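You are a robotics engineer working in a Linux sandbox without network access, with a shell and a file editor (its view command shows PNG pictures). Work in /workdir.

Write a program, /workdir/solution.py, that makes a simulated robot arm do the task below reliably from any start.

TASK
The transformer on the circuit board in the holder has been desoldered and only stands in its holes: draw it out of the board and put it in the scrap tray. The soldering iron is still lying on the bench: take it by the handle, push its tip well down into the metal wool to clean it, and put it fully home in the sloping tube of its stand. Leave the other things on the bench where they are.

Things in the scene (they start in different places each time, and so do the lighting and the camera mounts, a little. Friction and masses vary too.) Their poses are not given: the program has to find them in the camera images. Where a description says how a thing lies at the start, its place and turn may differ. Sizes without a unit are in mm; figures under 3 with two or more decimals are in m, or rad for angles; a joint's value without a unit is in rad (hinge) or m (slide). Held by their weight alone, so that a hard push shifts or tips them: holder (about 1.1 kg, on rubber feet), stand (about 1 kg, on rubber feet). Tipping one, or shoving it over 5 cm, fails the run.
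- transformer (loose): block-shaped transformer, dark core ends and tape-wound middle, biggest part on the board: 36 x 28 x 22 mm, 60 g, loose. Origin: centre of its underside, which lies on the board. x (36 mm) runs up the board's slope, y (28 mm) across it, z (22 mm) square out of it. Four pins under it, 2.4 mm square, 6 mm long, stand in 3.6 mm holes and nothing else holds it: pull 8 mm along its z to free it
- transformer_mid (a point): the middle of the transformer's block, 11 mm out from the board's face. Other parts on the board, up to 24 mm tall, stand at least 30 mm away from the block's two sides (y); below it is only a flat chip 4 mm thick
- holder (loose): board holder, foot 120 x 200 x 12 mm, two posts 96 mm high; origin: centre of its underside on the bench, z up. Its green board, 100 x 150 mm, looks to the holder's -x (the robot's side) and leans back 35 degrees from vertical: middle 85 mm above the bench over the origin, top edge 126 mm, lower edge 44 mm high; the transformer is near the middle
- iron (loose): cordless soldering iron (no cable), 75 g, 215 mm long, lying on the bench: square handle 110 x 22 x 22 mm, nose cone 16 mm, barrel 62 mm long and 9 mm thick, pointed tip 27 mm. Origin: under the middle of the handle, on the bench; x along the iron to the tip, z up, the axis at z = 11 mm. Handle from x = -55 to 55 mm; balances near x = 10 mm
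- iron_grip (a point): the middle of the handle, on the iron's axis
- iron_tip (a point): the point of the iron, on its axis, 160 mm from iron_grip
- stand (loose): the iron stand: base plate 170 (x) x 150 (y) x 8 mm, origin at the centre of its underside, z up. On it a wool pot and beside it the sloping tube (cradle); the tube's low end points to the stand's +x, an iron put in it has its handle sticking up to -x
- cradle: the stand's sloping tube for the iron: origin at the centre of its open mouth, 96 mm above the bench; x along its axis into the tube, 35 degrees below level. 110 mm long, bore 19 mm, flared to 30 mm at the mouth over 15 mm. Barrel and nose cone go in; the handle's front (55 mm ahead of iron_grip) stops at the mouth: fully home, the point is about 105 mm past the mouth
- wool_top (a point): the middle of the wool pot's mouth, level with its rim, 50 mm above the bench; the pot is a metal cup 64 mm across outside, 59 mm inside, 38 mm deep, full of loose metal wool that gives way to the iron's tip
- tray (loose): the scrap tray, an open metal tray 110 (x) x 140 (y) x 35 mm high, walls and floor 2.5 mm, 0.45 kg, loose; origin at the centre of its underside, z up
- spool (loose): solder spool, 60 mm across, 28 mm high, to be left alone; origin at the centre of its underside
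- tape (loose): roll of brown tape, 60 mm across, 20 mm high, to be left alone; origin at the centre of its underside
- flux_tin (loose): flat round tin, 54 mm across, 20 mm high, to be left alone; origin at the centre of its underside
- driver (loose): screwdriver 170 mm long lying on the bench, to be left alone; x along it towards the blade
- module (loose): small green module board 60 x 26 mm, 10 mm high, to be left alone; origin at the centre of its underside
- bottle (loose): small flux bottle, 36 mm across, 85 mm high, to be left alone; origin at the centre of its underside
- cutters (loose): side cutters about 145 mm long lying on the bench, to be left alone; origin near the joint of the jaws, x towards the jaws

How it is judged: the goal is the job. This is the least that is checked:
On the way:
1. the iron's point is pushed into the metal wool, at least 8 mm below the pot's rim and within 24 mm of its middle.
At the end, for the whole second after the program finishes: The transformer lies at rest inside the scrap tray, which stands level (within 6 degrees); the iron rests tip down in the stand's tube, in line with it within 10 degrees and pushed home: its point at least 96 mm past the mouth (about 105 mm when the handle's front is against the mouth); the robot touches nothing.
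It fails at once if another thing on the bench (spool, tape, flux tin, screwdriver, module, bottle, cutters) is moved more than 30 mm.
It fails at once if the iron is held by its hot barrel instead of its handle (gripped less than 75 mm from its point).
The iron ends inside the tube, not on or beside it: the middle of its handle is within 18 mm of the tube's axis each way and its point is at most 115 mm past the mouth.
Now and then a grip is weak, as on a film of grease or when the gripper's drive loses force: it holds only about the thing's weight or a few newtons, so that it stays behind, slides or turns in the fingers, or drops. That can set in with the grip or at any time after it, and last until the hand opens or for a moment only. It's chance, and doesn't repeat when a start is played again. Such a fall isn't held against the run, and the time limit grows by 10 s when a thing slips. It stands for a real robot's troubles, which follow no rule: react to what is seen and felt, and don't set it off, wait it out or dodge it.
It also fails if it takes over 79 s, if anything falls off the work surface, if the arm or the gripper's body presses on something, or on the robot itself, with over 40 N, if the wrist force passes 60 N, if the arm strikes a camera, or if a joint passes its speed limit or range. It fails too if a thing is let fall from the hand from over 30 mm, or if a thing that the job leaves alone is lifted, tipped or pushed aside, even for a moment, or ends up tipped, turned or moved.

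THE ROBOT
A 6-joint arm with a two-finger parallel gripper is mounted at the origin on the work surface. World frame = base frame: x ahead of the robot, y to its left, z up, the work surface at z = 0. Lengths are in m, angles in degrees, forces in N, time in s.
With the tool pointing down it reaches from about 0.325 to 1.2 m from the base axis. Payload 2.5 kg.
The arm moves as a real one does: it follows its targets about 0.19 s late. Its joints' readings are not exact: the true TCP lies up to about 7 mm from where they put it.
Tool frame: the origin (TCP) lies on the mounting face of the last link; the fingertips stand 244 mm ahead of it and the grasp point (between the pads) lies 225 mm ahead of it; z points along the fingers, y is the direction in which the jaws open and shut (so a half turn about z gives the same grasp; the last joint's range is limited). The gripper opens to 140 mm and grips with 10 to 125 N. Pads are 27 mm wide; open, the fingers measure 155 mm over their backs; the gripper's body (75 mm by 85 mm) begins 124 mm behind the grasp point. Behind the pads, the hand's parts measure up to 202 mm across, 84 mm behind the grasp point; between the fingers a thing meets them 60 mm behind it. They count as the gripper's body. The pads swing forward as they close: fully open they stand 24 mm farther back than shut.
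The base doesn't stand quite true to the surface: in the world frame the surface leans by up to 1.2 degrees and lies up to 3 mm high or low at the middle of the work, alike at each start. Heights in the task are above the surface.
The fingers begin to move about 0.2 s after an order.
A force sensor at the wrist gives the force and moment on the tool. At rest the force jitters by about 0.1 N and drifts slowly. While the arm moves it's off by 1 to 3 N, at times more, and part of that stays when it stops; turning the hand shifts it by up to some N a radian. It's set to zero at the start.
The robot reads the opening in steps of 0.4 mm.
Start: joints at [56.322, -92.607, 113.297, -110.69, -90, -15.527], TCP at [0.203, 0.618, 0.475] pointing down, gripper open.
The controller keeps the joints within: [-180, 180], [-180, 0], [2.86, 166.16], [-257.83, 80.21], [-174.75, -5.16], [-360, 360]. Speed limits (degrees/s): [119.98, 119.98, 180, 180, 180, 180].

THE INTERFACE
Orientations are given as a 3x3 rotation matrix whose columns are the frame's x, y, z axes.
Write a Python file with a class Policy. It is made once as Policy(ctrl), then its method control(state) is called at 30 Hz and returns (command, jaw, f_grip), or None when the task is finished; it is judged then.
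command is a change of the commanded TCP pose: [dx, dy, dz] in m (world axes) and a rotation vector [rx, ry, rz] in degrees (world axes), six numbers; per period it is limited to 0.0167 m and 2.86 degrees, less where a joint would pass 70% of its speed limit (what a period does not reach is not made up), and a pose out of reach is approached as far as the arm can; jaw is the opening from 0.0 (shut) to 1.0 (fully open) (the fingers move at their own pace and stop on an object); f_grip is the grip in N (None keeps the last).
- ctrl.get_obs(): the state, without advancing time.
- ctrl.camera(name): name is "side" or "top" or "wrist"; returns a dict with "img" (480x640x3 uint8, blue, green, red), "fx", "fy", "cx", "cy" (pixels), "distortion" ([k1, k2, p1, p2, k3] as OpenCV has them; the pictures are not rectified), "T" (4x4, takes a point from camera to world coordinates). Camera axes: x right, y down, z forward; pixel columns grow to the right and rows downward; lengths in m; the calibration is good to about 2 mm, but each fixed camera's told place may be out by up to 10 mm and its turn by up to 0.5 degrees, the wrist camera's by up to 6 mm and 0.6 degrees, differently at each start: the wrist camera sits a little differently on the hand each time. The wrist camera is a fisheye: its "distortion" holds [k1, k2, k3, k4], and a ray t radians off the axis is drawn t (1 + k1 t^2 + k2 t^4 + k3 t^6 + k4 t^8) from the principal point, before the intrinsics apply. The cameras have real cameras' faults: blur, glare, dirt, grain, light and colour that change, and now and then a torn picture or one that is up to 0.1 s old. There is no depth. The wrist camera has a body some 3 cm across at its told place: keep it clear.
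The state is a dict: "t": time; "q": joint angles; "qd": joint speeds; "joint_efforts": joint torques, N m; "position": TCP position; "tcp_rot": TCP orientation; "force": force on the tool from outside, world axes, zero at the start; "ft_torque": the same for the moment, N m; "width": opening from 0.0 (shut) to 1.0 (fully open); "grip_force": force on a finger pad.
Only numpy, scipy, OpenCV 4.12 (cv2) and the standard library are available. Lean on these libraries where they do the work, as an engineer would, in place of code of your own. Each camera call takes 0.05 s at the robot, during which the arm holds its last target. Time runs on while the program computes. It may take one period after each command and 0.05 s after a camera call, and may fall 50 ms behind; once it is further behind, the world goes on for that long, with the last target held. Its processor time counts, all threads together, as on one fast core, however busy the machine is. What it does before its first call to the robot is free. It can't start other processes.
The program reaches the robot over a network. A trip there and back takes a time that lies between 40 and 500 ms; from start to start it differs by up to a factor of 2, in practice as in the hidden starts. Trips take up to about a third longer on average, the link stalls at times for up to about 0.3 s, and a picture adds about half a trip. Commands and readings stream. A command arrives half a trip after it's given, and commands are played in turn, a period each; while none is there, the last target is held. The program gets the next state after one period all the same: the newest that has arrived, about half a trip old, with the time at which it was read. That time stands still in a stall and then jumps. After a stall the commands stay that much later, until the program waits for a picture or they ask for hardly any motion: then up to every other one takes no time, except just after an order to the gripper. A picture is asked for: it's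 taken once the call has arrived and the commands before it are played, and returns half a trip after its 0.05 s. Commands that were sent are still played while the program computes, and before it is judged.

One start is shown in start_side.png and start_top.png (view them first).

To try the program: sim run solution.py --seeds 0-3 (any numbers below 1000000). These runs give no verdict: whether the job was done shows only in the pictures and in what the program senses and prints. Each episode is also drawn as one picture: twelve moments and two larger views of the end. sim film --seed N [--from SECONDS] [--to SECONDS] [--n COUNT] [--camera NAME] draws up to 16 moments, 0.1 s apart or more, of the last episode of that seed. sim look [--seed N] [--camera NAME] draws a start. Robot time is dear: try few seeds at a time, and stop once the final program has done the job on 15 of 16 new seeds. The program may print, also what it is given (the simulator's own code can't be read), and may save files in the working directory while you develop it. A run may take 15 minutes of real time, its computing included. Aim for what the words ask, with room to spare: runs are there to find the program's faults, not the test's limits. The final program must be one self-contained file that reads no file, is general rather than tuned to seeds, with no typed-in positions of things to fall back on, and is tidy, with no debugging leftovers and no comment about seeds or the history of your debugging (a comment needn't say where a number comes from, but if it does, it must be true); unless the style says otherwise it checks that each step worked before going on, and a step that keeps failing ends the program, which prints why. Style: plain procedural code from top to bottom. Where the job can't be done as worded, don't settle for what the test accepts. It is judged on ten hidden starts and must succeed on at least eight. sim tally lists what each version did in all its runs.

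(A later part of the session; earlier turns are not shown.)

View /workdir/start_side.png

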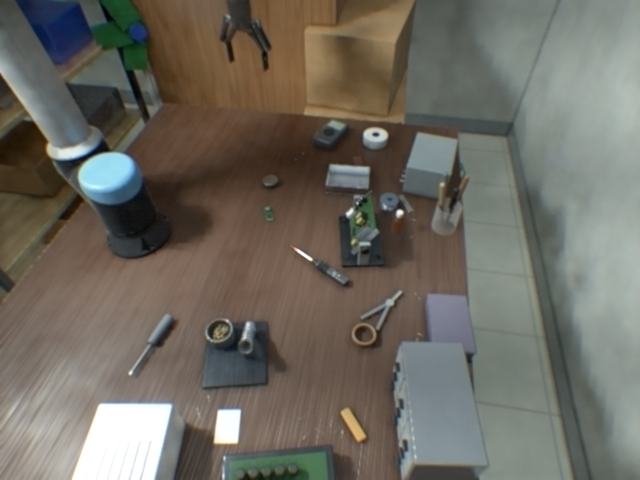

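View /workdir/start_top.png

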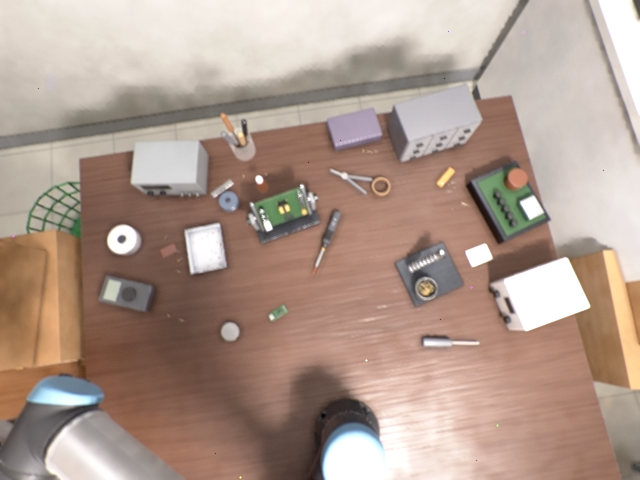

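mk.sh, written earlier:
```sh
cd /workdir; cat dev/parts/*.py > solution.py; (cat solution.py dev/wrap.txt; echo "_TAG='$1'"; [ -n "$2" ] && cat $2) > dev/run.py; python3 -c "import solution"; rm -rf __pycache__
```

```bash
cd /workdir; wc -l dev/parts/*.py; cat dev/parts/1_head.py dev/parts/2_models.py dev/parts/3_fit.py
```

```bash
cd /workdir; cat dev/parts/4_robot.py
```

```bash
cd /workdir; cat dev/parts/5_job.py dev/parts/6_policy.py
```

```bash
cd /workdir; cat dev/mk.sh dev/wrap.txt dev/inj1.txt dev/an.py; ls data | wc -l; sim tally
```

```text
   77 dev/parts/1_head.py
  129 dev/parts/2_models.py
  233 dev/parts/3_fit.py
  178 dev/parts/4_robot.py
  385 dev/parts/5_job.py
   14 dev/parts/6_policy.py
 1016 total
"""Scrap the desoldered transformer, clean the soldering iron and put it in its stand.

The things are found by their footprints in a few survey pictures and then measured by
fitting edge models to wrist pictures. The wrist camera is calibrated against the finger
pads, so what it measures is true to the fingers. The steps are generators that yield one
motion command a period; job(), at the bottom, runs them in order.

Poses are 4x4 matrices in m. Shapes, and the arguments of frame(), are in mm and degrees.
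"""
from types import SimpleNamespace

import cv2
import numpy as np
from numpy.linalg import inv, norm
from scipy import ndimage
from scipy.spatial.transform import Rotation


class Setback(Exception):
    """A step did not work."""


# ---------------------------------------------------------------- geometry

MM = 0.001


def frame(x=0.0, y=0.0, z=0.0, yaw=0.0, pitch=0.0, roll=0.0):
    T = np.eye(4)
    T[:3, :3] = Rotation.from_euler("ZYX", [yaw, pitch, roll], degrees=True).as_matrix()
    T[:3, 3] = x * MM, y * MM, z * MM
    return T


def twist(v):
    """The pose for a shift (m) and a rotation vector (rad)."""
    T = np.eye(4)
    T[:3, :3] = cv2.Rodrigues(np.array(v[3:], float))[0]
    T[:3, 3] = v[:3]
    return T


def apply(T, points):
    return np.asarray(points, float) @ T[:3, :3].T + T[:3, 3]


def unit(v):
    return v / norm(v, axis=-1, keepdims=True)


def place(T):
    """Where a pose is, in mm."""
    return T[:3, 3] / MM


def heading(T):
    return np.degrees(np.arctan2(T[1, 0], T[0, 0]))


def at_height(T, z):
    """The pose raised, if need be, to z mm."""
    return frame(z=max(0.0, z - place(T)[2])) @ T


DOWN = frame(roll=180)                      # the hand pointing down, its camera ahead
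TCP_TO_HAND = frame(z=225)                  # "hand" poses are those of the grasp point
BOARD = frame(z=85, pitch=-55)              # in the holder's frame
SEAT = BOARD @ frame(12.5, -6)              # the transformer's origin, in the holder's frame
BLOCK_MIDDLE = frame(z=11)                  # in the transformer's frame
CRADLE = frame(-35.7, -37.5, 96, pitch=35)  # in the stand's frame
WOOL = frame(39.7, 37, 50)                  # in the stand's frame
IRON_POINT = 160                            # the iron's frame has its origin at iron_grip
HOME = 105                                  # the point's depth in the tube when fully home
TRAVEL_HEIGHT = 200                         # of the grasp point: clears holder and stand
GRIP_FORCE = 20.0                           # N: what jams slides in the pads before the wrist is overloaded
TRIES = 4


# ---------------------------------------------------------------- edge models
# A model takes the camera's place in the thing's frame and returns the edges seen from
# there, as rows of point, direction and kind.

STEP, RIDGE = 0, 1  # a border between two areas; a thin bright line


def line(a, b, gap=3.0, kind=STEP):
    a, b = np.array(a, float), np.array(b, float)
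    n = max(1, round(norm(b - a) / gap))
    points = a + (np.arange(n)[:, None] + 0.5) / n * (b - a)
    return np.c_[points, np.tile([*unit(b - a), kind], (n, 1))]


def rectangle(x0, x1, y0, y1, z, gap):
    corners = [[x0, y0, z], [x1, y0, z], [x1, y1, z], [x0, y1, z]]
    return np.vstack([line(corners[i - 1], corners[i], gap) for i in range(4)])


def ring(x, radius, eye=None):
    """A bright circle round the x axis; given the eye, only its near side."""
    a = np.linspace(0, 2 * np.pi, int(2.5 * radius), endpoint=False)
    c, s, o = np.cos(a), np.sin(a), np.zeros_like(a)
    edges = np.c_[o + x, radius * c, radius * s, o, -s, c, o + RIDGE]
    return edges if eye is None else edges[np.c_[c, s] @ unit(eye[1:]) > 0.4]


def flanks(eye, x0, r0, x1, r1):
    """The outline of a cone round the x axis."""
    side = unit(np.cross(eye, [1, 0, 0]))
    return np.vstack([line([x0, 0, 0] + s * r0 * side, [x1, 0, 0] + s * r1 * side) for s in (-1, 1)])


def placed(T, model, eye):
    """The edges of a part that has the pose T in the thing's frame."""
    edges = model(apply(inv(T), eye * MM) / MM)
    return np.c_[apply(T, edges[:, :3] * MM) / MM, edges[:, 3:6] @ T[:3, :3].T, edges[:, 6]]


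def unhidden(edges, eye, balls):
    """The edges that are not behind one of the balls (rows of centre and radius)."""
    balls = np.array(balls, float)
    rays, centres = edges[:, :3] - eye, balls[:, :3] - eye
    along = unit(rays) @ centres.T
    covered = ((centres ** 2).sum(1) - along ** 2 < balls[:, 3] ** 2) & (along < norm(rays, axis=1)[:, None])
    return edges[~covered.any(1)]


def pads_model(eye):
    """The outline of the fully open pads, in the hand's frame."""
    return np.vstack([edge for s in (-1, 1) for edge in (
        line([-12, s * 70.5, -7], [12, s * 70.5, -7], 1.5),
        line([-13.5, s * 70.5, -9], [-13.5, s * 70.3, -47], 2),
        line([11.7, s * 77, -10], [11.7, s * 77, -57]),
        line([11.7, s * 71.5, -7], [11.7, s * 74.5, -7], 1))])


def transformer_model(eye):
    """The two yellow patches of tape on its face and the ends of the core."""
    return np.vstack([rectangle(-10.4, 11.4, 3.8, 14.5, 22, 1.7), rectangle(-10.4, 11.4, -14.5, -3.8, 22, 1.7),
                      line([-18, -13, 21], [-18, 13, 21], 2), line([18, -11, 1], [18, 11, 1], 2)])


def block_model(eye):
    """The transformer from any side: the block's edges and the tape on the faces that show."""
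    low, high = np.array([-17.2, -14, 0]), np.array([17.2, 14, 22])
    edges = []
    for i, j in ((0, 1), (0, 2), (1, 2)):
        for u, u_shows in ((low[i], eye[i] < low[i]), (high[i], eye[i] > high[i])):
            for v, v_shows in ((low[j], eye[j] < low[j]), (high[j], eye[j] > high[j])):
                if u_shows or v_shows:
                    ends = np.array([low, high])
                    ends[:, [i, j]] = u, v
                    edges.append(line(*ends, 2.5))
    rays = unit(eye - [0, 0, 11])
    if rays[2] > 0.4:
        edges += [rectangle(-10.4, 11.4, y, y + 10.7, 22, 2.5) for y in (-14.5, 3.8)]
    if abs(rays[1]) > 0.4:
        side = rectangle(-10.4, 11.4, 5.5, 21.5, 14.5 * np.sign(eye[1]), 2.5)
        edges.append(side[:, [0, 2, 1, 3, 5, 4, 6]])
    return np.vstack(edges)


def board_model(eye):
    return np.vstack([line([50, -70, -2], [50, 70, -2], 4), line([-50, -45, 0], [-50, 50, 0], 4),
                      line([-17, 72.8, 4.3], [55, 72.8, 4.3], 4), line([-45, -72.8, 4.3], [55, -72.8, 4.3], 4),
                      line([18, 81, 4.3], [55, 81, 4.3], 4), line([18, -81, 4.3], [55, -81, 4.3], 4)])


def holder_model(eye):
    foot = [line([-58.7, -98, 11], [-58.7, 98, 11], 4)] + [line([-58, y, 14], [-24, y, 14], 4) for y in (-98.6, 98.6)]
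    return np.vstack(foot + [placed(BOARD, board_model, eye)])


def loaded_holder_model(eye):
    return np.vstack([holder_model(eye), placed(SEAT, transformer_model, eye)])


def tube_model(eye):
    return np.vstack([ring(19.1 + 12.1 * i, 13.1, eye) for i in range(8)]
                     + [ring(0, 14.3), flanks(eye, 1, 16.2, 15, 11.8), flanks(eye, 20, 12.1, 105, 12.1)])


def stand_model(eye):
    parts = [[*place(WOOL)[:2], 35, 37]] + [[*place(CRADLE @ frame(x)), 17] for x in range(0, 110, 12)]
    return np.vstack([unhidden(rectangle(-83.6, 83.6, -73.3, 73.3, 8, 5), eye, parts),
                      placed(WOOL @ frame(pitch=90), lambda _: ring(0, 30.7), eye),
                      placed(CRADLE, tube_model, eye)])


def tray_model(eye):
    return rectangle(-55, 55, -70, 70, 35, 4)


def handle_model(eye):
    """The iron's handle: its sides and, on it, its ends, the sleeve, the display and the lamp."""
    sides = [line([-50, s * 10.7, z], [49, s * 10.7, z]) for s in (-1, 1) for z in [8 if s * eye[1] < 11 else -8]]
    marks = [line([x, -7, 11], [x, 7, 11], 1.5) for x in (-52.7, 11.8, 44.7, 53.2)]
    lamp = line([-25.7, -0.6, 11], [-25.7, 0.6, 11], 0.15, RIDGE)
    return np.vstack(sides + marks + [rectangle(-17.9, -5.9, -4.4, 4.4, 11, 1.3), lamp])


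def iron_model(eye):
    """The handle, the outline of cone, barrel and tip, the borders between them, and the point."""
    outline = [flanks(eye, 58, 9.5, 70, 7.2), flanks(eye, 80, 4, 130, 4), flanks(eye, 136, 3.1, 156, 1.5)]
    marks = [line([x, -3, 5], [x, 3, 5], 0.5) for x in (71, 77.1, 133)]
    return np.vstack([handle_model(eye), line([160.3, -0.3, 0], [160.3, 0.3, 0], 0.1)] + outline + marks)


# ---------------------------------------------------------------- fitting a model to pictures

def project(view, points):
    local = apply(inv(view["T"]), points.reshape(-1, 3))[:, None]
    K = np.array([[view["fx"], 0, view["cx"]], [0, view["fy"], view["cy"]], [0, 0, 1.0]])
    lens = np.asarray(view["distortion"], float)
    to_pixels = cv2.fisheye.projectPoints if len(lens) == 4 else cv2.projectPoints
    return to_pixels(local, np.zeros(3), np.zeros(3), K, lens)[0].reshape(*points.shape[:-1], 2)


def sample(img, pixels):
    return cv2.remap(img, pixels.astype(np.float32), None, cv2.INTER_LINEAR, borderMode=cv2.BORDER_REPLICATE)


def colour_channels(img):
    """Brightness, redness and yellowness, in logarithms so that the lighting matters little."""
    b, g, r = cv2.split(np.log(cv2.GaussianBlur(img.astype(np.float32), (0, 0), 0.6) + 12))
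    return cv2.merge([(b + 2 * g + r) / 4, 2 * (r - g), (g + r) / 2 - b])


def unmasked(view):
    """The view without its mask of what the hand hides."""
    return {**view, "balls": np.zeros((0, 4))}


def edge_profiles(view, model, T, reach):
    """For each visible model point: the edge strength (0 to 1) along its normal, in half
    pixels up to reach pixels either way, and how a twist of T moves it along that normal."""
    eye = place(inv(T) @ view["T"])
    edges = unhidden(model(eye), eye, np.c_[apply(inv(T), view["balls"][:, :3]), view["balls"][:, 3]] / MM)
    if not len(edges):
        return np.zeros((0, 4 * reach + 1)), np.zeros((0, 6))
    points = edges[:, :3] * MM
    pixels = project(view, apply(T, points))
    along = project(view, apply(T, points + MM * edges[:, 3:6])) - pixels
    usable = (np.abs(pixels - [320, 240]) < [310, 234]).all(1) & (norm(along, axis=1) > 0.12)
    along = unit(along)
    normal = along @ [[0, 1], [-1, 0]]
    grid = pixels[:, None] + np.arange(-2 * reach - 6, 2 * reach + 7)[:, None] / 2 * normal[:, None]
    profile = np.mean([sample(view["colours"], grid + s * along[:, None]) for s in range(-2, 3)], axis=0)
    step = 2 * norm(ndimage.gaussian_filter1d(profile, 1.2, axis=1, order=1), axis=2)
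    ridge = -6 * ndimage.gaussian_filter1d(profile[..., 0], 2.0, axis=1, order=2, truncate=5)
    strength = np.where(edges[:, 6:] == RIDGE, np.maximum(ridge, 0), step)[usable, 6:-6]
    moved = project(view, np.array([apply(T @ twist(e), points) for e in 1e-4 * np.eye(6)]))
    return strength / (strength + 0.12), (((moved - pixels) * normal).sum(2).T / 1e-4)[usable]


def fit(model, views, guess, spread, reach=12):
    """The pose near guess that lays the model on the pictures' edges, and the share of the
    model that then lies on one. spread is how far off guess may be along and about its own
    axes (mm, degrees), reach how far to look in the pictures (pixels)."""
    spread = np.r_[np.array(spread[:3]) * MM, np.radians(spread[3:])]

    def measure(x, reach):
        strength, slope = zip(*[edge_profiles(v, model, guess @ twist(x * spread), reach) for v in views])
        return np.vstack(strength), np.vstack(slope) * spread

    # A narrowing random search finds the right edges among their neighbours.
    strength, slope = measure(np.zeros(6), reach)
    if len(strength) < 20:
        return guess, 0.0
    rng = np.random.default_rng(0)
    best = np.zeros((1, 6))
    for size, blur in ((1.2, 3), (0.5, 2.5), (0.25, 1.5), (0.12, 1)):
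        tries = np.vstack([best, best[rng.integers(len(best), size=1000)] + size * rng.normal(size=(1000, 6))])
        columns = np.clip(np.rint(2 * (tries @ slope.T + reach)), 0, 4 * reach).astype(int)
        score = ndimage.gaussian_filter1d(strength, blur, axis=1)[np.arange(len(strength)), columns].mean(1)
        best = tries[np.argsort(0.001 * (tries ** 2).sum(1) - score)[:12]]

    # Robust least squares on the nearest edges finishes it.
    x = best[0]
    for reach in (3, 2, 2):
        strength, slope = measure(x, reach)
        if len(strength) < 20:
            return guess, 0.0
        nearness = np.exp(-0.25 * np.linspace(-1, 1, strength.shape[1]) ** 2)
        peak = 1 + (strength * nearness)[:, 1:-1].argmax(1)
        a, b, c = (strength[np.arange(len(peak)), peak + k] for k in (-1, 0, 1))
        offset = (peak + np.clip(0.5 * (a - c) / np.minimum(a - 2 * b + c, -1e-6), -1, 1)) / 2 - reach
        trust = b * (b >= np.maximum(a, c))
        dx = np.zeros(6)
        for _ in range(8):
            w = trust / (1 + ((slope @ dx - offset) / 0.6) ** 2)
            dx = np.linalg.solve(slope.T * w @ slope + np.eye(6), slope.T @ (w * offset) - x)
        x = x + dx
    return guess @ twist(x * spread), np.mean((trust > 0.2) & (np.abs(slope @ dx - offset) < 0.8))


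# ---------------------------------------------------------------- searching the bench

CELL = 4.0
MAP_X, MAP_Y = np.meshgrid(np.arange(240, 940, CELL), np.arange(-620, 620, CELL), indexing="ij")
WITHIN_REACH = np.abs(np.hypot(MAP_X, MAP_Y) - 610) < 290


def box_outline(x, y):
    return np.array([[-x, -y], [x, -y], [x, y], [-x, y]]) / 2


IRON_OUTLINE = np.array([[-55, -11], [55, -11], [71, -4.5], [140, -4.5], [140, 4.5], [71, 4.5], [55, 11], [-55, 11]])


def from_above(view, z):
    """The picture's colours laid out on the map, taking all it shows to be z mm high."""
    grid = np.dstack([MAP_X, MAP_Y, np.full_like(MAP_X, z)]) * MM
    return sample(cv2.GaussianBlur(view["colours"], (0, 0), 0.7), project(view, grid))


def bench_map(views, z):
    """Per cell: how surely it is not bare (red-brown) bench, and the direction of its edge.
    Glare and tall things fall on different cells in different views, and so drop out."""
    bare, edges = [], []
    for view in views:
        colours = from_above(view, z)
        low, high = np.percentile(colours[..., 1], [8, 60])
        bare.append(np.clip((colours[..., 1] - low) / (high - low + 1e-6), 0, 1).astype(np.float32))
        both = np.dstack([colours[..., 0], 0.7 * bare[-1]])
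        gx, gy = cv2.Sobel(both, -1, 1, 0, scale=1 / 8), cv2.Sobel(both, -1, 0, 1, scale=1 / 8)
        edges.append(np.dstack([(gx * gx - gy * gy).sum(2), (2 * gx * gy).sum(2)])
                     / ((gx * gx + gy * gy).sum(2) + 0.06 ** 2)[..., None])
    return np.dstack([1 - np.sort(bare, 0)[-2:].mean(0), np.mean(edges, 0)])


def change_maps(before, now, z, ignored):
    """Per cell: how much it differs between pictures taken from the same places, and how much
    of the tape's yellow has appeared near it. What lies round the ignored point is left out."""
    changes, yellows = [], []
    for old, new in zip(before, now):
        counted = cv2.circle(np.ones(new["img"].shape[:2], np.float32), np.int32(project(new, ignored[None])[0]),
                             int(new["fx"] * 32 * MM / norm(ignored - new["T"][:3, 3])), 0, -1)
        counted = from_above({**new, "colours": counted}, z)
        colours = from_above(new, z)
        difference = cv2.GaussianBlur(colours - from_above(old, z), (0, 0), 1.2)
        difference -= cv2.GaussianBlur(np.clip(difference, -0.3, 0.3), (0, 0), 12)
        changes.append(counted * np.minimum(norm(difference * [0.5, 1, 1], axis=2) / 0.3, 1))
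        yellow = changes[-1] * np.clip((colours[..., 2] - np.abs(colours[..., 1] - 0.2)) / 0.25, 0, 1)
        yellows.append(cv2.dilate(cv2.blur(yellow, (3, 3)), np.ones((7, 7))))
    return np.median(changes, 0), np.max(yellows, 0)


def footprint(outline, yaw):
    """What bench_map shows round a thing with this outline."""
    r = int(norm(outline, axis=1).max() / CELL) + 6
    corners = (outline @ frame(yaw=yaw)[:2, :2].T / CELL + r) * 3 + 1
    fine = cv2.fillPoly(np.zeros((6 * r + 3, 6 * r + 3), np.float32), [np.int32(corners[:, ::-1] * 16)], 1, shift=4)
    inside = cv2.resize(fine, (2 * r + 1, 2 * r + 1), interpolation=cv2.INTER_AREA)
    around = cv2.dilate(inside, np.ones((7, 7))) - inside
    soft = cv2.GaussianBlur(inside, (0, 0), 0.7)
    gx, gy = cv2.Sobel(soft, -1, 1, 0), cv2.Sobel(soft, -1, 0, 1)
    edges = np.dstack([gx * gx - gy * gy, 2 * gx * gy]) / (gx * gx + gy * gy).sum()
    return np.dstack([inside / inside.sum() - around / around.sum(), 1.5 * edges])


def candidates(bench, outline, yaws, count=3):
    """The likeliest places (x, y, yaw) of a footprint, best first."""
    scores = np.array([cv2.filter2D(bench[..., k], -1, shape[..., k], borderType=cv2.BORDER_CONSTANT)
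                       for shape in (footprint(outline, yaw) for yaw in yaws) for k in range(3)])
    scores = scores.reshape(len(yaws), 3, *MAP_X.shape).sum(1)
    best = scores.max(0) * WITHIN_REACH
    for _ in range(count):
        cell = np.unravel_index(best.argmax(), best.shape)
        yield MAP_X[cell], MAP_Y[cell], yaws[scores[:, cell[0], cell[1]].argmax()]
        best[np.hypot(MAP_X - MAP_X[cell], MAP_Y - MAP_Y[cell]) < 50] = 0


def nearest_views(views, x, y):
    return sorted(views, key=lambda view: norm(place(view["T"])[:2] - [x, y]))[:2]


def find(name, model, views, places, stances, spread=(6, 6, 5, 0.7, 0.7, 2.5), judge=None):
    """The pose at the first of the places where the model, in one of its stances, fits well.
    judge, if given, scales the fit's quality by how right the colours are."""
    tried = []
    for x, y, yaw in places:
        near = nearest_views(views, x, y)
        for stance in stances:
            pose, quality = fit(model, near, frame(x, y, 0, yaw) @ stance, spread)
            tried.append((pose, quality * (judge(near, pose) if judge else 1)))
        pose, quality = max(tried, key=lambda result: result[1])
        if quality > 0.42:
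            break
    if quality < 0.28:
        raise Setback(f"the {name} is not to be seen")
    return pose


def near_iron(iron, margin):
    """The map's cells within margin of the iron's axis."""
    x, y, _ = np.moveaxis(apply(inv(iron), np.dstack([MAP_X, MAP_Y, 0 * MAP_X + place(iron)[2]]) * MM) / MM, 2, 0)
    return np.hypot(x - np.clip(x, -55, IRON_POINT), y) < margin


def colour_at(views, T, points):
    """The mean colour channels at some points of a thing."""
    points = apply(T, np.array(points) * MM)[None]
    return np.mean([sample(view["colours"], project(view, points))[0] for view in views], axis=(0, 1))


def has_collar(views, iron):
    """How clearly (0 to 1) the brass collar shows, which tells the iron from other tools."""
    yellow = np.array([colour_at(views, iron, [[x, 0, 4]])[2] for x in range(62, 92, 2)])
    return np.clip((yellow[3:10].max() - max(yellow[0], yellow[-1])) / 0.12, 0, 1)


def has_marks(views, iron):
    """How clearly the collar and the root of the copper tip show just where this pose has them."""
    cone, collar, barrel, barrel_end, tip = (colour_at(views, iron, [[x, y, 4] for y in (-1, 0, 1)])
                                             for x in (68, 74, 80.5, 130, 136))
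    return np.clip(min(collar[2] - max(cone[2], barrel[2]), tip[1] - barrel_end[1]) / 0.12, 0, 1)


def has_tape(views, transformer):
    """How clearly the yellow tape shows on either side of the transformer's core."""
    left, core, right = (colour_at(views, transformer, [[x, y, 22] for x in range(-7, 9, 2)])[2] for y in (9, 0, -9))
    return np.clip((min(left, right) - core) / 0.1, 0, 1)


def has_block_colours(view, block):
    """How well (0 to 1) yellow tape and grey core are where this pose of the transformer has them."""
    rays = unit(place(inv(block) @ view["T"]) - [0, 0, 11])
    faces = ((rays[2], [[x, y, 22] for x in (-15, -7, 0, 8, 15) for y in (-11, -7, 0, 7, 11)]),
             (abs(rays[1]), [[x, 14 * np.sign(rays[1]), z] for x in (-15, -7, 0, 8, 15) for z in (2, 9, 13, 17)]),
             (abs(rays[0]), [[18 * np.sign(rays[0]), y, z] for y in (-11, -4, 4, 11) for z in (3, 8, 14, 19)]),
             (-rays[2], [[x, y, 0] for x in (-8, 0, 8) for y in (-11, -4, 4, 11)]))
    points = np.array(max(faces, key=lambda face: face[0])[1], float)
    taped = (np.abs(points[:, 0]) < 11) & (np.abs(points[:, 1]) > 4) & (points[:, 2] > 5)
    pixels = project(view, apply(block, points * MM))
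    around = cv2.getRectSubPix(view["colours"][..., 2].copy(), (50, 50), tuple(pixels.mean(0)))
    low, high = np.percentile(around, [2, 98])
    yellow = np.clip((sample(view["colours"], pixels[None])[0, :, 2] - low) / (high - low + 1e-6), 0, 1)
    return 1 - np.sqrt(np.mean((yellow - taped) ** 2))
```

```text

# ---------------------------------------------------------------- moving and looking

RATE = 30
LINKS = ((0.1807, 0, 90), (0, -0.6127, 0), (0, -0.5716, 0), (0.1742, 0, 90), (0.1199, 0, -90), (0.1166, 0, 0))
LINK_FRAMES = [frame(x=a / MM, z=d / MM, roll=alpha) for d, a, alpha in LINKS]  # Denavit-Hartenberg
JOINT_SPEEDS = 0.6 * np.radians([120, 120, 180, 180, 180, 180])
TURN_SPEED = np.radians(80)
STILL = np.zeros(6)


def tcp_step(a, b):
    """The TCP's shift and rotation vector between two hand poses."""
    a, b = a @ inv(TCP_TO_HAND), b @ inv(TCP_TO_HAND)
    return np.r_[b[:3, 3] - a[:3, 3], Rotation.from_matrix(b[:3, :3] @ a[:3, :3].T).as_rotvec()]


def joint_step(q, step):
    T, axes = np.diag([-1.0, -1, 1, 1]), []
    for angle, link in zip(q, LINK_FRAMES):
        axes.append(T[:3, 2:])
        T = T @ twist([0, 0, 0, 0, 0, angle]) @ link
    direction, origin = np.moveaxis(axes, 2, 0)
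    return np.linalg.solve(np.c_[np.cross(direction, T[:3, 3] - origin), direction].T, step)


def measured_hand(state):
    T = np.eye(4)
    T[:3, :3], T[:3, 3] = state["tcp_rot"], state["position"]
    return T @ TCP_TO_HAND


def hand_angles(T):
    """Yaw, pitch and roll in degrees, counted from pointing down."""
    return Rotation.from_matrix((T @ inv(DOWN))[:3, :3]).as_euler("ZYX", degrees=True)


def plan(start, q, goals, speed, blend):
    """Hand poses, one a period, along straight legs through the goals, smoothed over blend
    periods. The pace is held below the controller's limits, since it drops what it cannot follow."""
    poses, times = [start], [0.0]
    for goal in goals:
        origin, angles = place(poses[-1]), hand_angles(poses[-1])
        shift, turn = place(goal) - origin, (hand_angles(goal) - angles + 180) % 360 - 180
        if abs(turn[0]) > 20 and abs(np.degrees(q[5]) - turn[0]) > 280:  # the last joint would run short
            turn[0] -= 360 * np.sign(turn[0])
        n = 1 + int(norm(shift) / 20 + norm(turn) / 6)
        for k in np.arange(1, n + 1) / n:
            pose = frame(*(origin + k * shift), *(angles + k * turn)) @ DOWN
            step = tcp_step(poses[-1], pose)
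            dq = joint_step(q, step)
            q = q + dq
            times.append(times[-1] + max(norm(step[:3]) / (speed * MM), norm(step[3:]) / TURN_SPEED,
                                         np.max(np.abs(dq) / JOINT_SPEEDS), 1e-6))
            poses.append(pose)
    quats = Rotation.from_matrix(np.array(poses)[:, :3, :3]).as_quat()
    quats[1:] *= np.cumprod(np.sign((quats[1:] * quats[:-1]).sum(1)))[:, None]
    ticks = np.arange(-blend, np.ceil(times[-1] * RATE) + blend + 1) / RATE
    path = np.array([np.convolve(np.interp(ticks, times, column), np.ones(blend) / blend, "valid")
                     for column in np.c_[np.array(poses)[:, :3, 3], quats].T]).T[2:-1]
    result = np.tile(np.eye(4), (len(path), 1, 1))
    result[:, :3, 3], result[:, :3, :3] = path[:, :3], Rotation.from_quat(path[:, 3:]).as_matrix()
    return result


def step_to(rig, pose):
    step = tcp_step(rig.hand, pose)
    rig.hand = pose
    yield np.r_[step[:3], np.degrees(step[3:])]


def settle(rig, until=None):
    """Wait for the arm to arrive. Returns whether until() came true meanwhile."""
    for _ in range(2 * RATE):
        if until and until():
            return True
        error = tcp_step(rig.hand, measured_hand(rig.state))
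        if norm(error[:3]) < 1.0 * MM and norm(error[3:]) < 0.003:
            return False
        yield STILL
    rig.hand = measured_hand(rig.state)
    return False


def move(rig, *goals, speed=450, blend=9, limit=None):
    """Move the hand through the goals (speed in mm/s) and wait for it. If the force changes
    by more than limit, go back to where that happened and return True."""
    zero = rig.state["force"]

    def touched():
        return limit is not None and norm(rig.state["force"] - zero) > limit

    for pose in plan(rig.hand, np.radians(rig.state["q"]), goals, speed, blend):
        if touched():
            break
        yield from step_to(rig, pose)
    if not (yield from settle(rig, touched)):
        return False
    yield from move(rig, measured_hand(rig.state), speed=150, blend=2)
    return True


def travel(rig, goal, leave=TRAVEL_HEIGHT, arrive=TRAVEL_HEIGHT):
    """Move to the goal: straight up, across, and straight down."""
    yield from move(rig, at_height(rig.hand, leave), at_height(goal, arrive), goal)


def opening(rig):
    return 140 * rig.state["width"]


def open_hand(rig, width):
    rig.jaw = width / 140
    for _ in range(3 * RATE):
        if abs(opening(rig) - width) < 3:
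            return
        yield STILL
    raise Setback("the fingers do not reach their opening")


def is_holding(rig):
    return rig.jaw == 0 and opening(rig) > 12


def grip_is_weak(rig):
    return rig.state["grip_force"] < GRIP_FORCE / 4


def grip(rig, name, narrowest, widest):
    """Close the fingers on a thing that rests on something; a weak grip is taken again."""
    wide = opening(rig)
    for _ in range(TRIES):
        rig.jaw = 0.0
        readings = {}
        for _ in range(3 * RATE):
            yield STILL
            readings[rig.state["t"]] = opening(rig)
            last = list(readings.values())[-4:]
            if len(last) == 4 and last[-1] < wide - 3 and np.ptp(last) < 0.5:
                break
        on_thing = narrowest - 4 < opening(rig) < widest + 4
        if on_thing and not grip_is_weak(rig):
            return
        yield from open_hand(rig, wide)
        if not on_thing:
            break
    raise Setback(f"the fingers have no good grip on the {name}")


def hand_balls(width):
    """Balls (centre and radius, in the hand's frame) that stand for the fingers and the body."""
    tip = 19 - 24 * (width / 140) ** 2
    pads = [[x, s * (width / 2 + 5), tip - back, 5] for s in (-1, 1) for x in (-9, 0, 9) for back in range(4, 70, 7)]
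    links = [[4, s * (width / 2 + out), tip - back, 12]
             for s in (-1, 1) for out in (13, 30) for back in range(72, 130, 12)]
    return np.array(pads + links + [[0, y, -140, 40] for y in (-40, 0, 40)])


def look(rig):
    """A wrist picture, with the hand's pose and what the hand hides."""
    view = dict(rig.ctrl.camera("wrist"))
    view["colours"] = colour_channels(view["img"])
    view["hand"] = view["T"] @ inv(rig.told_mount)
    view["T"] = view["hand"] @ rig.mount
    balls = hand_balls(opening(rig)) * MM
    view["balls"] = np.c_[apply(view["hand"], balls[:, :3]), balls[:, 3]]
    return view


def measure(rig, name, model, guess, spread, reach=12, judge=None):
    """Fit a model to a fresh picture; a poor picture is taken again."""
    for _ in range(3):
        view = look(rig)
        pose, quality = fit(model, [view], guess, spread, reach)
        if quality * (judge([view], pose) if judge else 1) > 0.3:
            return pose, view
    raise Setback(f"the {name} is not where it should be")
```

```text

# ---------------------------------------------------------------- survey

def survey_pictures(rig):
    views = []
    if opening(rig) < 135:
        yield from move(rig, at_height(rig.hand, TRAVEL_HEIGHT))
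        rig.jaw = 1.0
    for y in (270, 0, -270):
        yield from travel(rig, frame(430, y, TRAVEL_HEIGHT) @ DOWN)
        views.append(look(rig))
    return views


def calibrate_camera(rig, views):
    """Correct the wrist camera's mount so that the pads are seen where they are."""
    at_lens = frame(*place(rig.told_mount))
    pose, quality = fit(lambda eye: placed(inv(at_lens), pads_model, eye),
                        [{**unmasked(view), "T": np.eye(4)} for view in views],
                        inv(rig.told_mount) @ at_lens, (3.5, 3.5, 3.5, 0.3, 0.3, 0.3), 14)
    if quality < 0.35:
        raise Setback("the finger pads are not to be seen")
    rig.mount = at_lens @ inv(pose)
    for view in views:
        view["T"] = view["hand"] @ rig.mount


def survey(rig):
    top = dict(rig.ctrl.camera("top"))
    top["colours"] = colour_channels(top["img"])
    views = rig.first_views = yield from survey_pictures(rig)
    calibrate_camera(rig, views)
    low, high = bench_map(views + [top], 11), bench_map(views + [top], 35)
    rig.tray = find("tray", tray_model, views, candidates(high, box_outline(110, 140), range(0, 180, 6)), [frame()])
    rig.stand = find("stand", stand_model, views, candidates(low, box_outline(170, 150), range(0, 180, 6)),
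                     [frame(), frame(yaw=180)])
    rig.holder = find("holder", loaded_holder_model, views,
                      candidates(low, box_outline(120, 200), range(-72, 73, 6)), [frame()])
    rig.iron = rig.first_iron = find("iron", iron_model, views, candidates(low, IRON_OUTLINE, range(0, 360, 5)),
                                     [frame(z=11)], judge=has_collar)


def survey_again(rig):
    """After a mishap: find the iron anew. Returns the pictures, a map of what is occupied
    and a map of where a loose transformer may lie."""
    views = yield from survey_pictures(rig)
    bench = bench_map(views, 14)
    change, yellow = change_maps(rig.first_views, views, 14, (rig.holder @ SEAT @ BLOCK_MIDDLE)[:3, 3])
    may_be_iron = np.maximum(cv2.dilate(change, np.ones((3, 3))), near_iron(rig.first_iron, 20))
    propped = [frame(-55, 0, z, pitch=pitch) @ frame(55) for z, pitch in ((11, 0), (12, -6), (13, -15), (20, -15))]
    rig.iron = find("iron", iron_model, views,
                    candidates(np.float32(bench * may_be_iron[..., None]), IRON_OUTLINE, range(0, 360, 5)),
                    propped, (7, 6, 4, 0.7, 3, 3), has_collar)
    change *= np.where(near_iron(rig.first_iron, 16), np.maximum(bench[..., 0], yellow), 1) * ~near_iron(rig.iron, 12)
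    return views, bench[..., 0], cv2.blur(change, (7, 7)) * (0.5 + yellow) * WITHIN_REACH


def within(thing, point, half_x, half_y):
    """Whether a point (x, y in mm) is over a rectangle round the thing's origin."""
    return bool((np.abs(place(inv(thing) @ frame(*point[:2]))[:2]) < [half_x, half_y]).all())


def floor_height(rig, point):
    """The height of what a thing at this point would lie on: bench, tray, foot or plate."""
    known = np.array([place(rig.tray), place(rig.stand), place(rig.first_iron) - [0, 0, 11]])
    centred = known - known.mean(0)
    slope = np.linalg.solve(centred[:, :2].T @ centred[:, :2] + 150 ** 2 * np.eye(2), centred[:, :2].T @ centred[:, 2])
    return (known[:, 2].mean() + slope @ (point[:2] - known[:, :2].mean(0)) + 2.5 * within(rig.tray, point, 55, 70)
            + 12 * within(rig.holder, point, 65, 105) + 8 * within(rig.stand, point, 90, 80))


# ---------------------------------------------------------------- the transformer

# The hand is 25 degrees steeper than the board's normal, which keeps the wrist clear of the base.
TRANSFORMER_GRASP = frame(5, 0, 26.5, pitch=25) @ DOWN
BLOCK_CORNERS = np.array([[x, y, z] for x in (-18, 18) for y in (-14, 14) for z in (-6, 22)]) * MM
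BLOCK_STANCES = [frame(0, 0, height, yaw) @ turn @ inv(BLOCK_MIDDLE)  # on its pins, face, side or end
                 for height, turn, yaws in ((17, frame(), 180), (11, frame(roll=180), 180),
                                            (14, frame(roll=90), 360), (18, frame(pitch=90), 360))
                 for yaw in range(0, yaws, 20)]


def draw_out(rig):
    rig.jaw = 50 / 140
    yield from travel(rig, rig.holder @ SEAT @ frame(z=45) @ TRANSFORMER_GRASP)
    rig.holder, _ = measure(rig, "holder", loaded_holder_model, rig.holder, (3, 3, 3, 0.5, 0.5, 1))
    seat, _ = measure(rig, "transformer", transformer_model, rig.holder @ SEAT, (4, 4, 0.5, 0.1, 0.1, 0.3),
                      judge=has_tape)
    if (yield from move(rig, seat @ TRANSFORMER_GRASP, speed=60, limit=8)):
        raise Setback("the fingers met something beside the transformer")
    yield from grip(rig, "transformer", 28, 28)
    if (yield from move(rig, seat @ frame(z=10) @ TRANSFORMER_GRASP, speed=20, blend=5, limit=12)):
        yield from move(rig, seat @ TRANSFORMER_GRASP, speed=20)
        yield from open_hand(rig, 50)
        raise Setback("the transformer sticks in the board")
    yield from move(rig, seat @ frame(z=45) @ TRANSFORMER_GRASP, speed=120)
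    if not is_holding(rig):
        raise Setback("the transformer did not come with the hand")
    rig.held, rig.carry_pitch = inv(TRANSFORMER_GRASP), 25


def locate_block(rig, point, yaw):
    """The pose of the transformer where it lies loose near the point."""
    for _ in range(2):
        view, tried = look(rig), []
        for stance in BLOCK_STANCES:
            guess = frame(*point[:2], floor_height(rig, point), yaw) @ stance
            pose, quality = fit(block_model, [view], guess, 5 * upright(stance))
            tried.append((pose, quality * has_block_colours(view, pose)))
            if tried[-1][1] > 0.6:
                break
        pose, quality = max(tried, key=lambda result: result[1])
        if quality > 0.33:
            return pose
    raise Setback("the transformer is not where it should be")


def upright(stance):
    """Weights for a spread that let a resting thing slide and turn but hardly rise or tilt."""
    vertical = np.abs(stance[2, :3])
    return np.r_[1 - 0.7 * vertical, 0.2 + vertical]


def in_tray(rig, block):
    middle = place(block @ BLOCK_MIDDLE)
    return within(rig.tray, middle, 46, 61) and middle[2] - place(rig.tray)[2] < 30


def pick_up_block(rig, block, occupied):
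    """Take the loose transformer from above, across whichever way has more room."""
    middle = place(block @ frame(z=8))

    def crowding(axis):
        along = unit(block[:2, axis])
        spots = np.array([middle[:2] + s * out * along + across * along[::-1] * [1, -1]
                          for s in (-1, 1) for out in (26, 34) for across in (-12, 0, 12)])
        beside = ndimage.map_coordinates(occupied, ((spots - [MAP_X[0, 0], MAP_Y[0, 0]]) / CELL).T, order=1).mean()
        tall = any(within(rig.holder @ frame(10), middle[:2] + s * 65 * along, 55, 110) for s in (-1, 1))
        return beside + tall + 0.1 * (axis == 2)

    axis = min((k for k in range(3) if abs(block[2, k]) < 0.7), key=crowding)
    yaw = np.degrees(np.arctan2(block[1, axis], block[0, axis])) % 180 - 90
    size = 36 if axis == 0 else 28
    grasp = frame(*middle[:2], floor_height(rig, middle) + 19 + 7, yaw) @ DOWN
    rig.jaw = (size + 16) / 140
    yield from move(rig, frame(z=70) @ grasp)
    yield from move(rig, frame(z=32) @ grasp, speed=150)
    if (yield from move(rig, grasp, speed=12, blend=3, limit=4)) and place(rig.hand)[2] > place(grasp)[2] + 8:
        raise Setback("the fingers met something beside the transformer")
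    yield from grip(rig, "transformer", 22, 40)
    rig.held, rig.carry_pitch = inv(rig.hand) @ block, 0


def retake_transformer(rig):
    """Look where the transformer has got to and take it. Returns True if it lies in the tray."""
    views, occupied, likely = yield from survey_again(rig)
    near = nearest_views(views, *place(rig.holder)[:2])
    seat, quality = fit(transformer_model, near, rig.holder @ SEAT, (3, 3, 3, 1, 2, 1), 6)
    if quality * has_tape(near, seat) > 0.4:
        yield from draw_out(rig)
        return False
    cell = np.unravel_index(likely.argmax(), likely.shape)
    point = np.array([MAP_X[cell], MAP_Y[cell]])
    if likely[cell] < 0.25 or within(rig.holder @ frame(20), point, 55, 105):
        raise Setback("the transformer is not to be seen where the fingers can reach it")
    rig.jaw = 60 / 140
    yield from travel(rig, frame(*point, 150) @ frame(-50) @ DOWN)
    block = locate_block(rig, point, 0)
    if in_tray(rig, block):
        return True
    yield from pick_up_block(rig, block, occupied)
    return False


def lay_in_tray(rig):
    yaw = min((heading(rig.tray) + 90 * k for k in range(-4, 5)), key=lambda a: abs(a - heading(rig.hand)))
    yield from travel(rig, frame(*place(rig.tray), yaw) @ frame(z=100, pitch=rig.carry_pitch) @ DOWN)
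    if not is_holding(rig):
        raise Setback("the transformer fell on the way to the tray")
    rig.tray, view = measure(rig, "tray", tray_model, rig.tray, (3, 3, 3, 0.5, 0.5, 1))
    block, quality = fit(block_model, [unmasked(view)], rig.hand @ rig.held, (3, 2, 3, 2, 5, 2), 14)
    if quality < 0.5:
        block = frame(z=-10) @ rig.hand @ rig.held  # not made out: allow for its having slid down
    corners = apply(block, BLOCK_CORNERS) / MM
    underside = np.r_[corners[:, :2].mean(0), min(corners[:, 2].min(), place(rig.hand)[2] - 25)]
    goal = frame(*(place(rig.tray) + [0, 0, 2.5 + 5] - underside)) @ rig.hand
    yield from move(rig, frame(z=12) @ goal, speed=150)
    yield from move(rig, goal, speed=20, blend=5, limit=4)
    yield from open_hand(rig, opening(rig) + 20)
    yield from move(rig, frame(z=70) @ rig.hand)
    if not in_tray(rig, locate_block(rig, place(rig.tray), yaw)):
        raise Setback("the transformer is not in the tray")


def scrap_transformer(rig, attempt):
    if attempt == 0:
        yield from draw_out(rig)
    elif not is_holding(rig) and (yield from retake_transformer(rig)):
        return
    yield from lay_in_tray(rig)


# ---------------------------------------------------------------- the iron

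IRON_GRASP = frame(10, 0, 13.5) @ DOWN  # at the balance point, fingertips 5.5 mm above the bench
IRON_OPENING = 46
SLOPING_HEIGHT = 290                    # travel height while the iron's point hangs down


def pick_up_iron(rig):
    undisturbed = rig.iron is rig.first_iron
    rig.jaw = IRON_OPENING / 140
    if not undisturbed:
        yield from travel(rig, frame(*place(rig.iron), heading(rig.iron)) @ frame(-30, 0, 110) @ DOWN)
        rig.iron, _ = measure(rig, "iron", iron_model, rig.iron, (8, 5, 3, 0.5, 3, 3), 18, has_marks)
        yield from move(rig, rig.iron @ frame(z=45) @ IRON_GRASP)
    else:
        yield from travel(rig, rig.iron @ frame(z=45) @ IRON_GRASP)
    rig.iron, _ = measure(rig, "iron", iron_model, rig.iron, (5, 4, 1.2, 0.3, 0.3 if undisturbed else 1.5, 1.5),
                          16, has_marks)
    grasp = rig.iron @ IRON_GRASP
    if undisturbed:
        touched = yield from move(rig, grasp, speed=60, limit=8)
    else:
        yield from move(rig, grasp @ frame(z=-24), speed=100)
        touched = yield from move(rig, grasp, speed=12, blend=3, limit=4)
    if touched and norm(place(rig.hand) - place(grasp)) > 5:
        raise Setback("the fingers met something beside the iron")
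    yield from grip(rig, "iron", 22, 22)
    yield from move(rig, frame(z=25) @ rig.hand, speed=150)
    check_iron(rig)
    check_grip(rig)


def check_iron(rig):
    """Measure how the iron sits in the hand, and that it is still fit to work with."""
    if not is_holding(rig):
        raise Setback("the iron is not in the hand")
    pose, view = measure(rig, "iron in the hand", iron_model, rig.hand @ inv(IRON_GRASP), (4, 0.5, 2.5, 0.3, 2, 0.3),
                         16, has_marks)
    rig.held = inv(view["hand"]) @ pose
    slip = IRON_GRASP @ rig.held
    if abs(place(slip)[0]) > 12 or place(slip)[2] < -7 or abs(slip[2, 0]) > np.sin(np.radians(7)):
        raise Setback("the iron has slipped in the fingers")


def check_grip(rig):
    if grip_is_weak(rig):
        raise Setback("the grip on the iron has gone weak")


def lay_iron_down(rig):
    """Put the iron back where it first lay, so that it can be gripped afresh."""
    goal = rig.first_iron @ frame(z=9) @ IRON_GRASP
    if norm(place(rig.hand)[:2] - place(goal)[:2]) > 20:
        yield from travel(rig, at_height(goal, TRAVEL_HEIGHT), leave=SLOPING_HEIGHT)
        yield from move(rig, frame(z=16) @ goal, speed=150, limit=25)
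    yield from move(rig, goal, speed=20, blend=5, limit=15)
    yield from open_hand(rig, IRON_OPENING)


def see_stand(rig):
    rig.stand, _ = measure(rig, "stand", stand_model, rig.stand, (4, 4, 3, 0.5, 0.5, 1.2))


def clean_tip(rig):
    def hand_at(way):
        """The hand with the point this far along its way, which ends 25 mm down in the pot."""
        return rig.stand @ WOOL @ frame(3, 0, -25, pitch=55) @ frame(way - IRON_POINT) @ inv(rig.held)

    yield from travel(rig, hand_at(-70), arrive=SLOPING_HEIGHT)
    check_iron(rig)
    check_grip(rig)
    see_stand(rig)
    outside = hand_at(-70)
    yield from move(rig, outside, hand_at(-38), speed=150)
    yield from move(rig, hand_at(0), speed=45, limit=10)
    deepest = measured_hand(rig.state)
    yield from move(rig, outside, speed=150)
    check_iron(rig)
    point = place(inv(rig.stand @ WOOL) @ deepest @ rig.held @ frame(IRON_POINT))
    if point[2] > -16 or norm(point[:2]) > 18:
        raise Setback("the tip did not go well down into the wool")
    rig.tip_clean = True


def depth_in_tube(rig, iron):
    return place(inv(rig.stand @ CRADLE) @ iron @ frame(IRON_POINT))[0]


def hand_for_depth(rig, depth, up=0):
    return rig.stand @ CRADLE @ frame(depth - IRON_POINT, 0, up) @ inv(rig.held)


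def enter_tube(rig):
    yield from move(rig, at_height(rig.hand, SLOPING_HEIGHT), hand_for_depth(rig, -20, 50), hand_for_depth(rig, -15))
    for _ in range(TRIES):
        check_iron(rig)
        see_stand(rig)
        outside = hand_for_depth(rig, -15)
        yield from move(rig, outside, speed=60, blend=3)
        yield from move(rig, hand_for_depth(rig, 88), speed=60, limit=8)
        if depth_in_tube(rig, rig.hand @ rig.held) > 70 or not is_holding(rig):
            return
        yield from move(rig, outside, speed=60)
    raise Setback("the iron does not go into the tube")


def see_iron_in_tube(rig, felt_home):
    """Draw back and measure the iron from either side. Short of home it hangs askew in the bore."""
    above, views = rig.hand @ frame(z=-50), []
    yield from move(rig, above, speed=200)
    rig.jaw = 0.75
    for y in (-40, 40):
        yield from move(rig, above @ frame(-20, y), speed=250)
        views.append(look(rig))
    rig.stand, _ = fit(stand_model, views, rig.stand, (3, 3, 2, 0.3, 0.3, 1))
    cradle = rig.stand @ CRADLE
    tube = np.array([[*(cradle @ frame(x))[:3, 3], 14 * MM] for x in range(12, 115, 8)])
    views = [{**view, "balls": tube} for view in views]
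    home, quality = fit(iron_model, views, cradle @ frame(HOME - IRON_POINT), (1.5, 2, 2, 8, 2, 2), 6)
    if felt_home and quality > 0.35:
        return home
    tried = [(home, quality + 0.05)]
    for depth in range(HOME - 6, 30, -5):
        sag = min(np.degrees(np.arctan2(13, depth - 15)), 0.6 * (HOME - depth))
        guess = cradle @ frame(depth, 0, 7, pitch=-sag) @ frame(-IRON_POINT)
        tried.append(fit(iron_model, views, guess, (2, 3, 5, 8, 3, 3), 10))
    iron, quality = max(tried, key=lambda result: result[1])
    if quality < 0.4:
        raise Setback("the iron is not in the tube")
    return iron


def push_home(rig):
    for attempt in range(TRIES):
        felt_home = False
        if is_holding(rig):
            touched = ((yield from move(rig, hand_for_depth(rig, HOME - 4), speed=20, blend=5, limit=4))
                       or (yield from move(rig, hand_for_depth(rig, HOME + 6), speed=4, blend=2, limit=3)))
            felt_home = touched and is_holding(rig) and depth_in_tube(rig, rig.hand @ rig.held) > HOME - 4
        yield from open_hand(rig, IRON_OPENING)
        iron = yield from see_iron_in_tube(rig, felt_home)
        depth = depth_in_tube(rig, iron)
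        if depth > HOME - 5:
            return
        if attempt < TRIES - 1:
            print(f"Setback: the iron is {HOME - depth:.0f} mm short of home")
            rig.jaw = IRON_OPENING / 140
            yield from move(rig, iron @ frame(z=45) @ IRON_GRASP, speed=200)
            yield from move(rig, iron @ frame(z=-2) @ IRON_GRASP, speed=50, limit=6)
            yield from grip(rig, "iron", 22, 22)
            rig.held = inv(rig.hand) @ iron
            yield from move(rig, hand_for_depth(rig, depth), speed=30, blend=5, limit=8)
    raise Setback("the iron does not go fully home")


def put_iron_away(rig, attempt):
    if attempt > 0:
        if is_holding(rig):
            yield from lay_iron_down(rig)
        yield from survey_again(rig)
    yield from pick_up_iron(rig)
    if not rig.tip_clean:
        yield from clean_tip(rig)
    yield from enter_tube(rig)
    yield from push_home(rig)


# ---------------------------------------------------------------- the job

def job(rig):
    for step in (lambda rig, _: survey(rig), scrap_transformer, put_iron_away):
        for attempt in range(TRIES):
            try:
                yield from step(rig, attempt)
                break
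            except Setback as setback:
                why = str(setback)
                print(f"Setback: {why}")
        else:
            print(f"Giving up after {TRIES} tries: {why}")
            return
    print("Done: the transformer is in the tray and the cleaned iron is home in its stand")


class Policy:
    def __init__(self, ctrl):
        state = ctrl.get_obs()
        hand = measured_hand(state)
        mount = inv(hand) @ ctrl.camera("wrist")["T"]
        self.rig = SimpleNamespace(ctrl=ctrl, state=state, hand=hand, jaw=1.0, told_mount=mount, mount=mount,
                                   tip_clean=False)
        self.steps = job(self.rig)

    def control(self, state):
        self.rig.state = state
        command = next(self.steps, None)
        return None if command is None else (command, self.rig.jaw, GRIP_FORCE)
```

```text
cd /workdir; cat dev/parts/*.py > solution.py; (cat solution.py dev/wrap.txt; echo "_TAG='$1'"; [ -n "$2" ] && cat $2) > dev/run.py; python3 -c "import solution"; rm -rf __pycache__

import pickle as _pk, time as _tm, sys as _sys, traceback as _tb
_D=dict(log=[],views=[],fits=[],ev=[]);_R=[None]
def _now(): return _R[0].state['t'] if _R[0] else 0
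_look=look
def look(rig):
    v=_look(rig);v['id']=len(_D['views']);v['t']=_now();v['width']=opening(rig);_D['views'].append(v);return v
_fit=fit
def fit(model,views,guess,spread,reach=12):
    T,q=_fit(model,views,guess,spread,reach)
    _D['fits'].append(dict(t=_now(),model=model.__name__,ids=[v.get('id') for v in views],guess=guess,T=T,q=q,spread=spread,by=_sys._getframe(1).f_code.co_name))
    return T,q
def _traced(f):
    def g(*a,**k):
        _D['ev'].append((_now(),f.__name__,len(_D['log'])));return f(*a,**k)
    g.__name__=f.__name__
    return g
for _n in 'survey draw_out lay_in_tray pick_up_iron clean_tip stow_iron grip open_hand lay_iron_down find_iron find_transformer pick_up_transformer check_stowed'.split():
    if _n in globals(): globals()[_n]=_traced(globals()[_n])
def _inject(rig,state,out): return out
_P=Policy
class Policy(_P):
    def __init__(s,ctrl):
        _P.__init__(s,ctrl);_R[0]=s.rig;s.name='/workdir/data/%s_%d.pkl'%(_TAG,_tm.time_ns());s.saved=0
    def save(s):
        D=dict(_D,views=[{k:x for k,x in v.items() if k!='colours'} for v in _D['views']],rig={k:v for k,v in vars(s.rig).items() if isinstance(v,np.ndarray)})
        _pk.dump(D,open(s.name,'wb'))
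    def control(s,state):
        try: out=_P.control(s,state)
        except Exception: _tb.print_exc(file=_sys.stdout);out=None
        if out is not None: out=_inject(s.rig,state,out)
        _D['log'].append((state['t'],*state['force'],opening(s.rig),state['grip_force'],*place(measured_hand(state)),*place(s.rig.hand),*state['q'],s.rig.jaw))
        if out is None or len(_D['views'])>s.saved+3: s.saved=len(_D['views']);s.save()
        if out is None: print(' '.join('%s@%.1f'%(e[1],e[0]) for e in _D['ev'] if e[1] not in("grip","open_hand")),'end@%.1f'%state['t'])
        return out
import random
_rnd=random.Random(_tm.time_ns());_I=dict(at=None,left=0,jaw=.3,used=False)
def _inject(rig,state,out):
    if _I['at'] is not None and len(_D['log'])>=_I['at']: _I['at']=None;_I['left']=_I['n']
    if _I['left']>0 and rig.jaw==0: _I['left']-=1;return out[0],_I['jaw'],out[2]
    _I['left']=0
    return out
def _hook(name,lo,hi,jaw=.3,n=14):
    f=globals()[name]
    def g(*a,**k):
        if not _I['used']:
            d=_rnd.uniform(lo,hi);_I.update(used=True,at=len(_D['log'])+int(d*30),jaw=jaw,n=n);print('inject',name,'%.1f'%d,jaw,n)
        return f(*a,**k)
    globals()[name]=g
import sys,pickle,glob;sys.path.insert(0,'/workdir');sys.dont_write_bytecode=True
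import solution as S
from solution import *
np.set_printoptions(precision=1,suppress=True,linewidth=200)
def L(tag): return [pickle.load(open(f,'rb')) for f in sorted(glob.glob('/workdir/data/%s_*'%tag))]
def tw(T): return np.r_[place(T),Rotation.from_matrix(T[:3,:3]).as_rotvec(degrees=True)]
def fits(d,t0=0):
    for f in d['fits']:
        if f['t']>=t0: print('%5.1f %-20s %-12s %-12s q=%.2f'%(f['t'],f['model'],f['by'],f['ids'],f['q']),place(f['T']),tw(inv(f['guess'])@f['T']))
def views(d,ids=None,name='m',n=4,crop=(170,20,300,320),f=1.6):
    ims=[]
    for v in d['views']:
        if ids is not None and v['id'] not in ids: continue
        x,y,w,h=crop;im=cv2.resize((255*(v['img'][y:y+h,x:x+w]/255)**.75).astype('u1'),None,fx=f,fy=f,interpolation=cv2.INTER_CUBIC)
        for F in d['fits']:
            if F['ids'][-1]==v['id'] and hasattr(S,F['model']) and F['q']>=0 and not F.get('skip'):
                E=getattr(S,F['model'])(place(inv(F['T'])@v['T']))
                for p in project(v,apply(F['T'],E[::2,:3]*MM)): cv2.circle(im,np.int32(((p-[x,y]+.5)*f-.5)*16),10,(0,255,255),-1,shift=4)
        cv2.putText(im,'%d t=%.1f'%(v['id'],v['t']),(5,20),0,.7,(255,255,0),2);ims.append(im)
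    ims+=[ims[0]*0]*(-len(ims)%n)
    cv2.imwrite('/workdir/pics/%s.png'%name,np.vstack([np.hstack(ims[i:i+n]) for i in range(0,len(ims),n)]))
def trace(d,t0,t1,step=3):
    for r in np.array(d['log'])[::step]:
        if t0<=r[0]<=t1: print('%.2f'%r[0],r[1:4],'w %.1f g %.1f'%(r[4],r[5]),r[6:9],r[9:12]-r[6:9])
def grips(d):
    A=np.array(d['log']);last=None;o=[]
    for r in A:
        if r[-1]==0 and (last is None or abs(r[5]-last[5])>4 or abs(r[4]-last[4])>3): o.append('%.1f:w%.0f g%.0f'%(r[0],r[4],r[5]));last=r
    print(' '.join(o))
def across(D,ids,name='m',crop=(270,130,130,200),f=2,over=True,n=None):
    ims=[]
    for i in ids:
        for d in D:
            views(d if over else dict(d,fits=[]),[i if i>=0 else len(d['views'])+i],'_',1,crop,f);ims.append(cv2.imread('/workdir/pics/_.png'))
    n=n or len(D);ims+=[ims[0]*0]*(-len(ims)%n)
    cv2.imwrite('/workdir/pics/%s.png'%name,np.vstack([np.hstack(ims[i:i+n]) for i in range(0,len(ims),n)]))
55
version 1, dev/grab0.py: 2 runs, on seeds 0-1; peak wrist force 0 N, highest fall 0 mm, largest shift of a thing to be left alone 0 mm
version 2, dev/grab1.py: 12 runs, on seeds 0-11; peak wrist force 3 N, highest fall 0 mm, largest shift of a thing to be left alone 0 mm
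version 3, dev/grab2.py: 5 runs, on seeds 12-16; peak wrist force 4 N, highest fall 0 mm, largest shift of a thing to be left alone 0 mm
version 4, dev/run.py: 2 runs, on seeds 0-1; peak wrist force 54 N, highest fall 0 mm, largest shift of a thing to be left alone 0 mm
version 5, dev/run.py: 8 runs, on seeds 2-9; peak wrist force 10 N, highest fall 3 mm, largest shift of a thing to be left alone 0 mm
version 6, dev/run.py: 8 runs, on seeds 20-27; peak wrist force 63 N, highest fall 144 mm, largest shift of a thing to be left alone 0 mm
version 7, dev/run.py: 6 runs, on seeds 30-35; peak wrist force 74 N, highest fall 132 mm, largest shift of a thing to be left alone 47 mm
version 8, dev/run.py: 6 runs, on seeds 36-41; peak wrist force 61 N, highest fall 180 mm, largest shift of a thing to be left alone 11 mm
version 9, dev/run.py: 4 runs, on seeds 32-35; peak wrist force 8 N, highest fall 121 mm, largest shift of a thing to be left alone 0 mm
version 10, dev/run.py: 4 runs, on seeds 39-42; peak wrist force 17 N, highest fall 108 mm, largest shift of a thing to be left alone 0 mm
The program as it stands hasn't run.
```

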